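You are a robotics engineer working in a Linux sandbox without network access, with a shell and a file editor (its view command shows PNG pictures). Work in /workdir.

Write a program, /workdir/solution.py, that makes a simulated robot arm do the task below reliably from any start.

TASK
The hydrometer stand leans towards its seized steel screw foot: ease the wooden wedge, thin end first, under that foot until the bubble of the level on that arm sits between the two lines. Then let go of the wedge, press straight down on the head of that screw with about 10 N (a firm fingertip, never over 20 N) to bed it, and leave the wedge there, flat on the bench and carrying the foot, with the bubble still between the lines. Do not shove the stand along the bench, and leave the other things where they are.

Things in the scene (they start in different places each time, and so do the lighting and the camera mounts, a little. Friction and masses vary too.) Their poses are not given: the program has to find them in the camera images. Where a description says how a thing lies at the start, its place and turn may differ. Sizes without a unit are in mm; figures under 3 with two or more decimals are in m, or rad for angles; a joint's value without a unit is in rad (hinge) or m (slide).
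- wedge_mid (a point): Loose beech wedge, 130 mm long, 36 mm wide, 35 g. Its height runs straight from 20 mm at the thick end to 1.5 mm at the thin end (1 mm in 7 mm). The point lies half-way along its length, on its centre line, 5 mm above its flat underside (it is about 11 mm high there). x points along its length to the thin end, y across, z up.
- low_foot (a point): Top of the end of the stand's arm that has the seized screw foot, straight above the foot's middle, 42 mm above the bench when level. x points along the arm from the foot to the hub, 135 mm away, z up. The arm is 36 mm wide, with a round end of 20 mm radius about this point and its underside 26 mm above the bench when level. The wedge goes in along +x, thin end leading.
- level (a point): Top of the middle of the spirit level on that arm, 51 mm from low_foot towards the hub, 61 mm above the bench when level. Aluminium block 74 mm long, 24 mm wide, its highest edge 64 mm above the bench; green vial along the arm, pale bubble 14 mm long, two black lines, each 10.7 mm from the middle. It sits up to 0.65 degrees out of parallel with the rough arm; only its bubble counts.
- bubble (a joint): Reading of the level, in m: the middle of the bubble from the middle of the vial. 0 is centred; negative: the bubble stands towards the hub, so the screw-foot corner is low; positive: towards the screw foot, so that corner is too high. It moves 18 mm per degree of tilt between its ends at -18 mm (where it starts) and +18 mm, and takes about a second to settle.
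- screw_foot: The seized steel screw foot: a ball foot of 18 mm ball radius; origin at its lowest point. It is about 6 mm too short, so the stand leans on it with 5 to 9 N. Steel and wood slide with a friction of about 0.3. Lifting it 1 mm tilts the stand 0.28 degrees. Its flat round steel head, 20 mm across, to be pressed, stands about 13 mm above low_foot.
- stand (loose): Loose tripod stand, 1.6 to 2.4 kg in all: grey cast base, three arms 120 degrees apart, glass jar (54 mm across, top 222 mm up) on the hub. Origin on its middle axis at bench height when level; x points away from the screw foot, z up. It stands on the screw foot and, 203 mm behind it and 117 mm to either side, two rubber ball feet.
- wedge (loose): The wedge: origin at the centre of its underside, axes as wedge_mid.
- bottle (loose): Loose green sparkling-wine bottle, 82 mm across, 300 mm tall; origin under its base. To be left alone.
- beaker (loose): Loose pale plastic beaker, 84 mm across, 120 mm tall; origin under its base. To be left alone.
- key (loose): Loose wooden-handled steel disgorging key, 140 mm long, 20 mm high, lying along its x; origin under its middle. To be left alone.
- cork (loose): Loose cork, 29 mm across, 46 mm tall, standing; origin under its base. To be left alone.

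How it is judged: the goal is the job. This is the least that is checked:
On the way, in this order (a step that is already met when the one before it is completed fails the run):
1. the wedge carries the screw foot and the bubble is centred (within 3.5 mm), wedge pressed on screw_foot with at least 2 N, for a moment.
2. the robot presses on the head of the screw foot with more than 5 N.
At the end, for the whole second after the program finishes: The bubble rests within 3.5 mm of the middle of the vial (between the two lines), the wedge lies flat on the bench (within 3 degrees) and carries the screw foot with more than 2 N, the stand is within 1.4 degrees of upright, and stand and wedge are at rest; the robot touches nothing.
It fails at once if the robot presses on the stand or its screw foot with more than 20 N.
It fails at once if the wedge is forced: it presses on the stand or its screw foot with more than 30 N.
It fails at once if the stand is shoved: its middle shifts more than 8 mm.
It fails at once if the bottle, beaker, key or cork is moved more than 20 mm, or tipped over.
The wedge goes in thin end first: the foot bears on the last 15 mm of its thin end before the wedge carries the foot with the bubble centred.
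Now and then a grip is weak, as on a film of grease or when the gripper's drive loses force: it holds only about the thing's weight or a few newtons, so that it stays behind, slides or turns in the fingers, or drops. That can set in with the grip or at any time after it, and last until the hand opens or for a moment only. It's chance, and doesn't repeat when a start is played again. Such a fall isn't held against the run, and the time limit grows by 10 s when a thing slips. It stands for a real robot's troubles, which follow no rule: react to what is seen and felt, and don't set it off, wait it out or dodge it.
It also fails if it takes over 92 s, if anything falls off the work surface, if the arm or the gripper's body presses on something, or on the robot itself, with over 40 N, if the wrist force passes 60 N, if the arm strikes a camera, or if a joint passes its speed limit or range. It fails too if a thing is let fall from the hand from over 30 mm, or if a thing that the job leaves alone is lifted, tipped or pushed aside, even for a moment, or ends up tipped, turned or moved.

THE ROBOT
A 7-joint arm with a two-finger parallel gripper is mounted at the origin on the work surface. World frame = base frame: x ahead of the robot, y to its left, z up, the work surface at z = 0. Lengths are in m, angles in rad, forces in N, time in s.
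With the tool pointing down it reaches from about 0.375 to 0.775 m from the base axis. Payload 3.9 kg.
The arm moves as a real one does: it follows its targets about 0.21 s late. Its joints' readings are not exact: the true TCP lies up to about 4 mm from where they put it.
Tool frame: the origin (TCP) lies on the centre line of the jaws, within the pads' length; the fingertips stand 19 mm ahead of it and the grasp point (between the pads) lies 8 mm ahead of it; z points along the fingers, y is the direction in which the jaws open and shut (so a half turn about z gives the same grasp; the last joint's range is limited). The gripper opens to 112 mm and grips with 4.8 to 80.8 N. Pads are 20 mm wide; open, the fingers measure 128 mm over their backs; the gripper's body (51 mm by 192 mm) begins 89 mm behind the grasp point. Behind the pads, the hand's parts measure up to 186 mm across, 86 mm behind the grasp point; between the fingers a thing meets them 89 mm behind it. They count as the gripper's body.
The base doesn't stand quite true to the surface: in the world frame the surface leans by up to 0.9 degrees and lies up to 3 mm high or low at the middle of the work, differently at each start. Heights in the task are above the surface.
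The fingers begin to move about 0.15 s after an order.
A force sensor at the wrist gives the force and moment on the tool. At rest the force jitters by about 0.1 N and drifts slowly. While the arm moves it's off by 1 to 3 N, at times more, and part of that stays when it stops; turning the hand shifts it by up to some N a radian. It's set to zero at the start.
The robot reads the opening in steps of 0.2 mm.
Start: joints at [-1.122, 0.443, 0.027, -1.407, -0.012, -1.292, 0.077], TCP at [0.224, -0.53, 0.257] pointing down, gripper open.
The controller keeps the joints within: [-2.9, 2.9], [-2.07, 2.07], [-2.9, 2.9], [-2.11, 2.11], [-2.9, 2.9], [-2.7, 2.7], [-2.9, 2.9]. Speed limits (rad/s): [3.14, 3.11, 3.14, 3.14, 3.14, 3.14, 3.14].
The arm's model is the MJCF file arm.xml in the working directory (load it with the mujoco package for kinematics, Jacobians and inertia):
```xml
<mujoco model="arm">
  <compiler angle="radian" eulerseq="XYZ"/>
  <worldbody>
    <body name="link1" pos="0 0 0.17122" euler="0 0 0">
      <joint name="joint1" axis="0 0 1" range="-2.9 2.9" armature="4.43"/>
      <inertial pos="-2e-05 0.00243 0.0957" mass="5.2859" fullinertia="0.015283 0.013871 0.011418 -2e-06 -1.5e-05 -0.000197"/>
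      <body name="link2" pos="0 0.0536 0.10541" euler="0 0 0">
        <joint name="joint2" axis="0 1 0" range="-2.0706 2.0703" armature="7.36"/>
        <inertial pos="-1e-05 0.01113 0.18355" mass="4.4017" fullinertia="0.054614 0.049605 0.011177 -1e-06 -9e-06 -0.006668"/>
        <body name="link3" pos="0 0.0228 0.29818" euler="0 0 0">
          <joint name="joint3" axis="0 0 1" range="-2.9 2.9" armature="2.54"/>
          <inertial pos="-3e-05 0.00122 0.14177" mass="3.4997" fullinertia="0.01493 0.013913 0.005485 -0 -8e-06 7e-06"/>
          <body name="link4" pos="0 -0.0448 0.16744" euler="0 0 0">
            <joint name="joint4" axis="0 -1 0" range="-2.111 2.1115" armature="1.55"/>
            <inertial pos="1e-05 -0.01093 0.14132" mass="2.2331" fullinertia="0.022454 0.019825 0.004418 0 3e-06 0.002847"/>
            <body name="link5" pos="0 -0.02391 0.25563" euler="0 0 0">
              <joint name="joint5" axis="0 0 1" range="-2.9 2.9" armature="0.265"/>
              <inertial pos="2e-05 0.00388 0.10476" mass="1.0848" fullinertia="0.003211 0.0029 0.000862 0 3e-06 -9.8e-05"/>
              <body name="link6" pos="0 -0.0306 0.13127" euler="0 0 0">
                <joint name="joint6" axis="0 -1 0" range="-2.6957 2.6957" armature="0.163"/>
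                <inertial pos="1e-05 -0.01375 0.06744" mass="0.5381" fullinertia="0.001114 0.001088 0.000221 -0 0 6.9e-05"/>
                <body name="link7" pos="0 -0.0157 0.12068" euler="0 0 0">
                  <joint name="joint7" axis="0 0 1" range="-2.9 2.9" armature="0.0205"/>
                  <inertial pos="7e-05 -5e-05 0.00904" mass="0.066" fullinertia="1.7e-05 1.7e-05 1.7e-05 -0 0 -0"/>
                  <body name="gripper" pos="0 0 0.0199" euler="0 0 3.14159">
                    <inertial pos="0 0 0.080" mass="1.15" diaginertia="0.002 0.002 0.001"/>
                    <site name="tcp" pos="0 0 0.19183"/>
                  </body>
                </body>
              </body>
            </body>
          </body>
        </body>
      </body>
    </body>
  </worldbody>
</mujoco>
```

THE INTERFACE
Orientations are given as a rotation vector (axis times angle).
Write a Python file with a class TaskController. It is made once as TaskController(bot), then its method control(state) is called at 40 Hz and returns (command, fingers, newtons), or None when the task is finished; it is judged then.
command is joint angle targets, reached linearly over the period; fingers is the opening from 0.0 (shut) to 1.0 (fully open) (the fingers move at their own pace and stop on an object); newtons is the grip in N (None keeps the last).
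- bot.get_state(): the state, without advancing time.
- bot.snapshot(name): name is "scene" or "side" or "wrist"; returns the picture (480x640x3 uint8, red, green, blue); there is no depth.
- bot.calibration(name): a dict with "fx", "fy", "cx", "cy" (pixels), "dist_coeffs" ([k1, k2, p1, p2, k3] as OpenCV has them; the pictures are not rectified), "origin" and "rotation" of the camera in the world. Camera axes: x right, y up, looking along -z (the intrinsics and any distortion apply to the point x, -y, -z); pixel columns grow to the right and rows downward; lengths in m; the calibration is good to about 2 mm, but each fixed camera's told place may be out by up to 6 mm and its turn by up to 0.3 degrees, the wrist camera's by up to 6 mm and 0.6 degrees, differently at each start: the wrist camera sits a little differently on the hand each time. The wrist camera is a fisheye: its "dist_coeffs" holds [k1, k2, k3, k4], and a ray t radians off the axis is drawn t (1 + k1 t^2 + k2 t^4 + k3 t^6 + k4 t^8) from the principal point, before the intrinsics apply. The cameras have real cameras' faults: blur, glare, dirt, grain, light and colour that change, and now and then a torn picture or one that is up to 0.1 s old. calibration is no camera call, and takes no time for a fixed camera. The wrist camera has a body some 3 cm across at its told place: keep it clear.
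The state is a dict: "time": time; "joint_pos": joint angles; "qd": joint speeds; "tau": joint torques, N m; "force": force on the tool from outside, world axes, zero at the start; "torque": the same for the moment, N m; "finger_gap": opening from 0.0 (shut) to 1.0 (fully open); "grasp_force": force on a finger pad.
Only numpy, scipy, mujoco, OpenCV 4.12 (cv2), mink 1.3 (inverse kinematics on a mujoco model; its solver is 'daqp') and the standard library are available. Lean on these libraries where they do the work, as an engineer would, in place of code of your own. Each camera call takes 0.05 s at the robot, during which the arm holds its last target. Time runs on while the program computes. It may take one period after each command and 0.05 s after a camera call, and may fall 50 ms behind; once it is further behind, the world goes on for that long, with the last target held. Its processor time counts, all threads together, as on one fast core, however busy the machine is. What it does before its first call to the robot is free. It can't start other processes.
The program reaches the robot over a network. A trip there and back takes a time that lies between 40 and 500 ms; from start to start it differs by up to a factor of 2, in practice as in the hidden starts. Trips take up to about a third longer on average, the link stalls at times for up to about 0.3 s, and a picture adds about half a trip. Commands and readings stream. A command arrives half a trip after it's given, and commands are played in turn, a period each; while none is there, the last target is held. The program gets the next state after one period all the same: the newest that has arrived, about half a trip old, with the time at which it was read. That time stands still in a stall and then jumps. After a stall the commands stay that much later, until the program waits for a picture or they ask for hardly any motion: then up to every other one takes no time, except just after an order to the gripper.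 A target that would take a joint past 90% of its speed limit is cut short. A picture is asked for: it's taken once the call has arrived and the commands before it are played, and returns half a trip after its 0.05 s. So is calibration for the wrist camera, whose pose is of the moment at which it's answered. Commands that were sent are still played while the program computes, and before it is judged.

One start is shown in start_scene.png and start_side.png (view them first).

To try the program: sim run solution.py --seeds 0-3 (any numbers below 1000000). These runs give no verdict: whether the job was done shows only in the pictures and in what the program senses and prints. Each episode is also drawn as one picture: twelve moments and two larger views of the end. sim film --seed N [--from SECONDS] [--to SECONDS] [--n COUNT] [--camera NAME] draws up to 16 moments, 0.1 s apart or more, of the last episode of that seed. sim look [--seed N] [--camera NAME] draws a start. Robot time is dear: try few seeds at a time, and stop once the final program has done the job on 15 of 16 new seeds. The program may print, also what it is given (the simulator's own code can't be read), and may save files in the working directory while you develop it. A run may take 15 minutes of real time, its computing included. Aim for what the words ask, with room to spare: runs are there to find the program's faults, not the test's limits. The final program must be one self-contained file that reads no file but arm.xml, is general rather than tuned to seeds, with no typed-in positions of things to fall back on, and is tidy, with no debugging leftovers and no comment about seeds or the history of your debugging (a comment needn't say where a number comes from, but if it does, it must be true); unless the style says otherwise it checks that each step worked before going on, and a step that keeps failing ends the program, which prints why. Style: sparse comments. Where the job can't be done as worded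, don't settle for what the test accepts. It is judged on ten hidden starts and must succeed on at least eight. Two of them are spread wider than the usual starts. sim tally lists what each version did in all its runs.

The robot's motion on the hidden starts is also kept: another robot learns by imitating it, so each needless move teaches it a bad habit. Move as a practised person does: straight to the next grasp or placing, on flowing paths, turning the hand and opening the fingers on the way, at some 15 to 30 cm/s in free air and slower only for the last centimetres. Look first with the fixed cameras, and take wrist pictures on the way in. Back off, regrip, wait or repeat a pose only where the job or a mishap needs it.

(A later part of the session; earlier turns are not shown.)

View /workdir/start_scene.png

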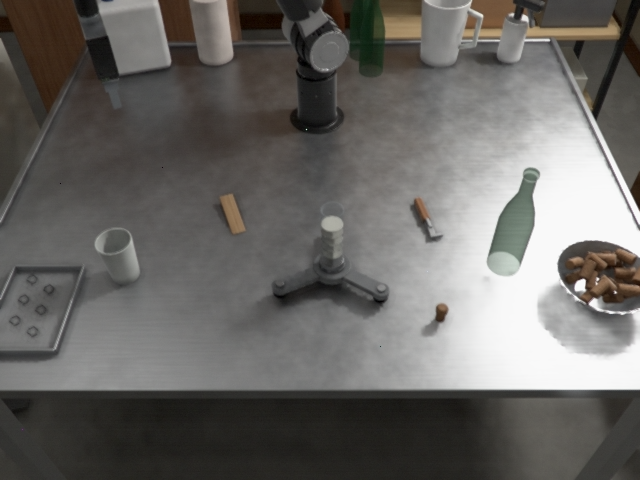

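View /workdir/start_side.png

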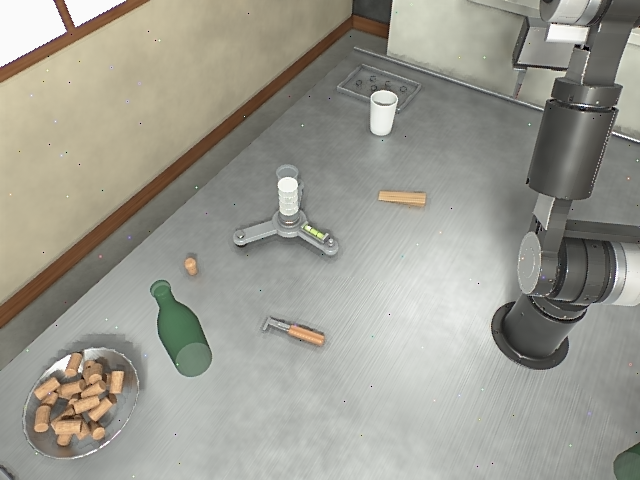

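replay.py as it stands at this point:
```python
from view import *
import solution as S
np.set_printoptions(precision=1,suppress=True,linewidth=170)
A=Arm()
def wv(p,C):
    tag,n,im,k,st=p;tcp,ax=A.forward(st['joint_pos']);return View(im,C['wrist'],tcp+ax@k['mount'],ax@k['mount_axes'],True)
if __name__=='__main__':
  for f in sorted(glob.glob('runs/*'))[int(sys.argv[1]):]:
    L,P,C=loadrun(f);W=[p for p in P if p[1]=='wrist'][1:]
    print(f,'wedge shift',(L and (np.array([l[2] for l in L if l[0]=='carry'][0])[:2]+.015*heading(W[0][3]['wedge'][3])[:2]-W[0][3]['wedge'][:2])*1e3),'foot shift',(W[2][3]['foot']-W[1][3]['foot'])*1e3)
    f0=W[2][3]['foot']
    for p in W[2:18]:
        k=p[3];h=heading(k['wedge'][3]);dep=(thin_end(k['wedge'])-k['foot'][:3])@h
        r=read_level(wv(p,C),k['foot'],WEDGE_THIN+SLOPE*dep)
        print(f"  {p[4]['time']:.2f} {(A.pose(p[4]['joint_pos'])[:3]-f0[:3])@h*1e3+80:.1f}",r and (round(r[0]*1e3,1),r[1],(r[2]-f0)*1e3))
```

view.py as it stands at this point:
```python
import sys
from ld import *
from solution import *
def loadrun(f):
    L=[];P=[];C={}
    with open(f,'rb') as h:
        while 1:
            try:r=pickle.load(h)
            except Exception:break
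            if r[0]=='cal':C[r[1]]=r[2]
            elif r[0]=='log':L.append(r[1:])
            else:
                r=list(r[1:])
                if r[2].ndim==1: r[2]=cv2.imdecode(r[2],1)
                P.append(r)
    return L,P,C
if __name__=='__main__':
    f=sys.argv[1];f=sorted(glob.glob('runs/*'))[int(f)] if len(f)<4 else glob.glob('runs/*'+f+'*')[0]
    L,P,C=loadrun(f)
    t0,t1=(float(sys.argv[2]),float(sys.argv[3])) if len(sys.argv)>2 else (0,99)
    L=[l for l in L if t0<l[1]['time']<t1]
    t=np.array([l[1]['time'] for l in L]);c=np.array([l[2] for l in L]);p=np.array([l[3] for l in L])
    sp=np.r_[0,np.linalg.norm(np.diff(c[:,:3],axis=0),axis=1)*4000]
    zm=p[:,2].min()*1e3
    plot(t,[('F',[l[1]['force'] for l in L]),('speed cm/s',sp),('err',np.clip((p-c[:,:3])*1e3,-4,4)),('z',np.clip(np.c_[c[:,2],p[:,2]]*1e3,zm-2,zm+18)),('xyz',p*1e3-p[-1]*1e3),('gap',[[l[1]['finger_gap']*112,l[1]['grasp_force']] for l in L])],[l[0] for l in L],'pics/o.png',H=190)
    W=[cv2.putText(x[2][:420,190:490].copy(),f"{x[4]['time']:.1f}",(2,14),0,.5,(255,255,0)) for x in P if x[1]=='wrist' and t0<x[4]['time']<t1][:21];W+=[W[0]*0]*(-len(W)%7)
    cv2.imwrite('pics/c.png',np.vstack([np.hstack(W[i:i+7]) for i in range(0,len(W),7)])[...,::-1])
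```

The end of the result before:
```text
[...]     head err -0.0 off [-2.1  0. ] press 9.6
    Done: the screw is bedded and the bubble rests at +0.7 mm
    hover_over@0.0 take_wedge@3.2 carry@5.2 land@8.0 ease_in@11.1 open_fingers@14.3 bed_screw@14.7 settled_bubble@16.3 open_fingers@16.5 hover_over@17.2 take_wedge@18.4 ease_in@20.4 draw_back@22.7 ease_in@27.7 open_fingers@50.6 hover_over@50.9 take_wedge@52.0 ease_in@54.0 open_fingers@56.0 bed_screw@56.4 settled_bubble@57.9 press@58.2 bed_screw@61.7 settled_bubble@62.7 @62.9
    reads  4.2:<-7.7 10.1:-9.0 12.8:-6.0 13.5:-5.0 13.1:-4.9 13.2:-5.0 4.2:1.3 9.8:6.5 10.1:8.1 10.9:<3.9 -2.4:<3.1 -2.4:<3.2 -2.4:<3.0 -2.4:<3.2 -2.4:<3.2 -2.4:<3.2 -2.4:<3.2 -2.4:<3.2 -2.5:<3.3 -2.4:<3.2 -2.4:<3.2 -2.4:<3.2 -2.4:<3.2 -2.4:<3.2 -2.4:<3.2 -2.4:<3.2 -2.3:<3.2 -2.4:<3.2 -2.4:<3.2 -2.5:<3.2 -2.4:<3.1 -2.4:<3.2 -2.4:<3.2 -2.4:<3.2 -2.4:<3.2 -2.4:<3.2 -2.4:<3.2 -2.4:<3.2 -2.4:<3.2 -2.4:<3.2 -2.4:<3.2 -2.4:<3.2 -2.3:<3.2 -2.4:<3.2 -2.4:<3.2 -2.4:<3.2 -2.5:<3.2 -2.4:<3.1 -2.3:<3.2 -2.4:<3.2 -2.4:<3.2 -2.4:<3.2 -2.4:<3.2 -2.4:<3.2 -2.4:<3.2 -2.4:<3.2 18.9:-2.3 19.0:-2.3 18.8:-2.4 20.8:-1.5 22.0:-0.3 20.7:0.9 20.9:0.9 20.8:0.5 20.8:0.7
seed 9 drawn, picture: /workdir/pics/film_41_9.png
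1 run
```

```bash
cd /workdir; cat > t8.py <<'E'
from replay import *
np.set_printoptions(precision=4)
o=[]
for name in sys.argv[1:]:
  L,P,C=loadrun(glob.glob('runs/*'+name+'*')[0])
  for p in P:
    if p[1]=='wrist' and p[0]=='hover_over' and p[2].shape[0]>1:
        c=TaskController(None);c.take_in(p[4]);c.foot=p[3]['foot'];c.wedge=p[3]['wedge'];c.bystanders=np.zeros((0,3));c.lens=C['wrist'];c.mount=p[3]['mount'];c.mount_axes=p[3]['mount_axes']
        class B:
            snapshot=lambda s,n:p[2]
            get_state=lambda s:p[4]
        c.bot=B();vs=[];o_=c.wrist_view;c.wrist_view=lambda:(vs.append(o_()),vs[-1])[1]
        w=c.wedge_from_above();print(name,round(p[4]['time'],1),c.wedge,w)
        im=p[2].copy();im[vs[-1].hidden>0]=im[vs[-1].hidden>0]//2+[0,0,90]
        if w is not None: cv2.polylines(im,[cv2.convexHull(vs[-1].project(wedge_corners(w)).round().astype('i4'))],True,(0,255,0))
        o.append(im[:420])
o+=[o[0]*0]*(-len(o)%3)
cv2.imwrite('pics/c1.png',np.vstack([np.hstack(o[i:i+3]) for i in range(0,len(o),3)])[...,::-1])
E
python t8.py 754927096 415805361 138706599; python view.py 415805361 8 33; cp pics/o.png pics/o1.png; python view.py 754927096 5 22
```

View /workdir/pics/c1.png

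View /workdir/pics/o1.png

View /workdir/pics/o.png

```text
754927096 4.9 [ 0.5635  0.198   0.     -0.4297  0.0001] [ 0.5706  0.1926 -0.001  -0.4497  0.    ]
754927096 11.1 [ 0.3906  0.1141 -0.0009  0.0008  0.    ] [ 0.4329  0.152   0.0014 -0.151   0.0001]
754927096 12.6 [ 0.4328  0.152   0.0014 -0.1509  0.0002] [ 0.4318  0.1526  0.001  -0.1521  0.    ]
754927096 17.9 [ 0.4322  0.1482  0.001  -0.1463  0.    ] [ 0.4311  0.1484  0.0009 -0.1556  0.0001]
415805361 4.0 [ 0.5487 -0.1537  0.      0.7084 -0.    ] [ 0.5558 -0.1584 -0.0026  0.7084 -0.    ]
415805361 18.5 [ 0.5743 -0.0121 -0.0016 -0.2619  0.    ] [ 0.5395 -0.0027 -0.0045 -0.2655  0.0001]
415805361 26.0 [ 0.5706 -0.0085 -0.0049 -0.2609  0.    ] [ 0.5437 -0.0023 -0.0018 -0.2545  0.    ]
138706599 3.3 [ 0.5199 -0.3203  0.     -0.8056  0.    ] [ 0.5217 -0.3304  0.0013 -0.8379 -0.0001]
138706599 18.6 [0.449  0.0415 0.0011 0.2097 0.    ] [ 0.4424  0.0405  0.0069 -2.9133 -0.0005]
```

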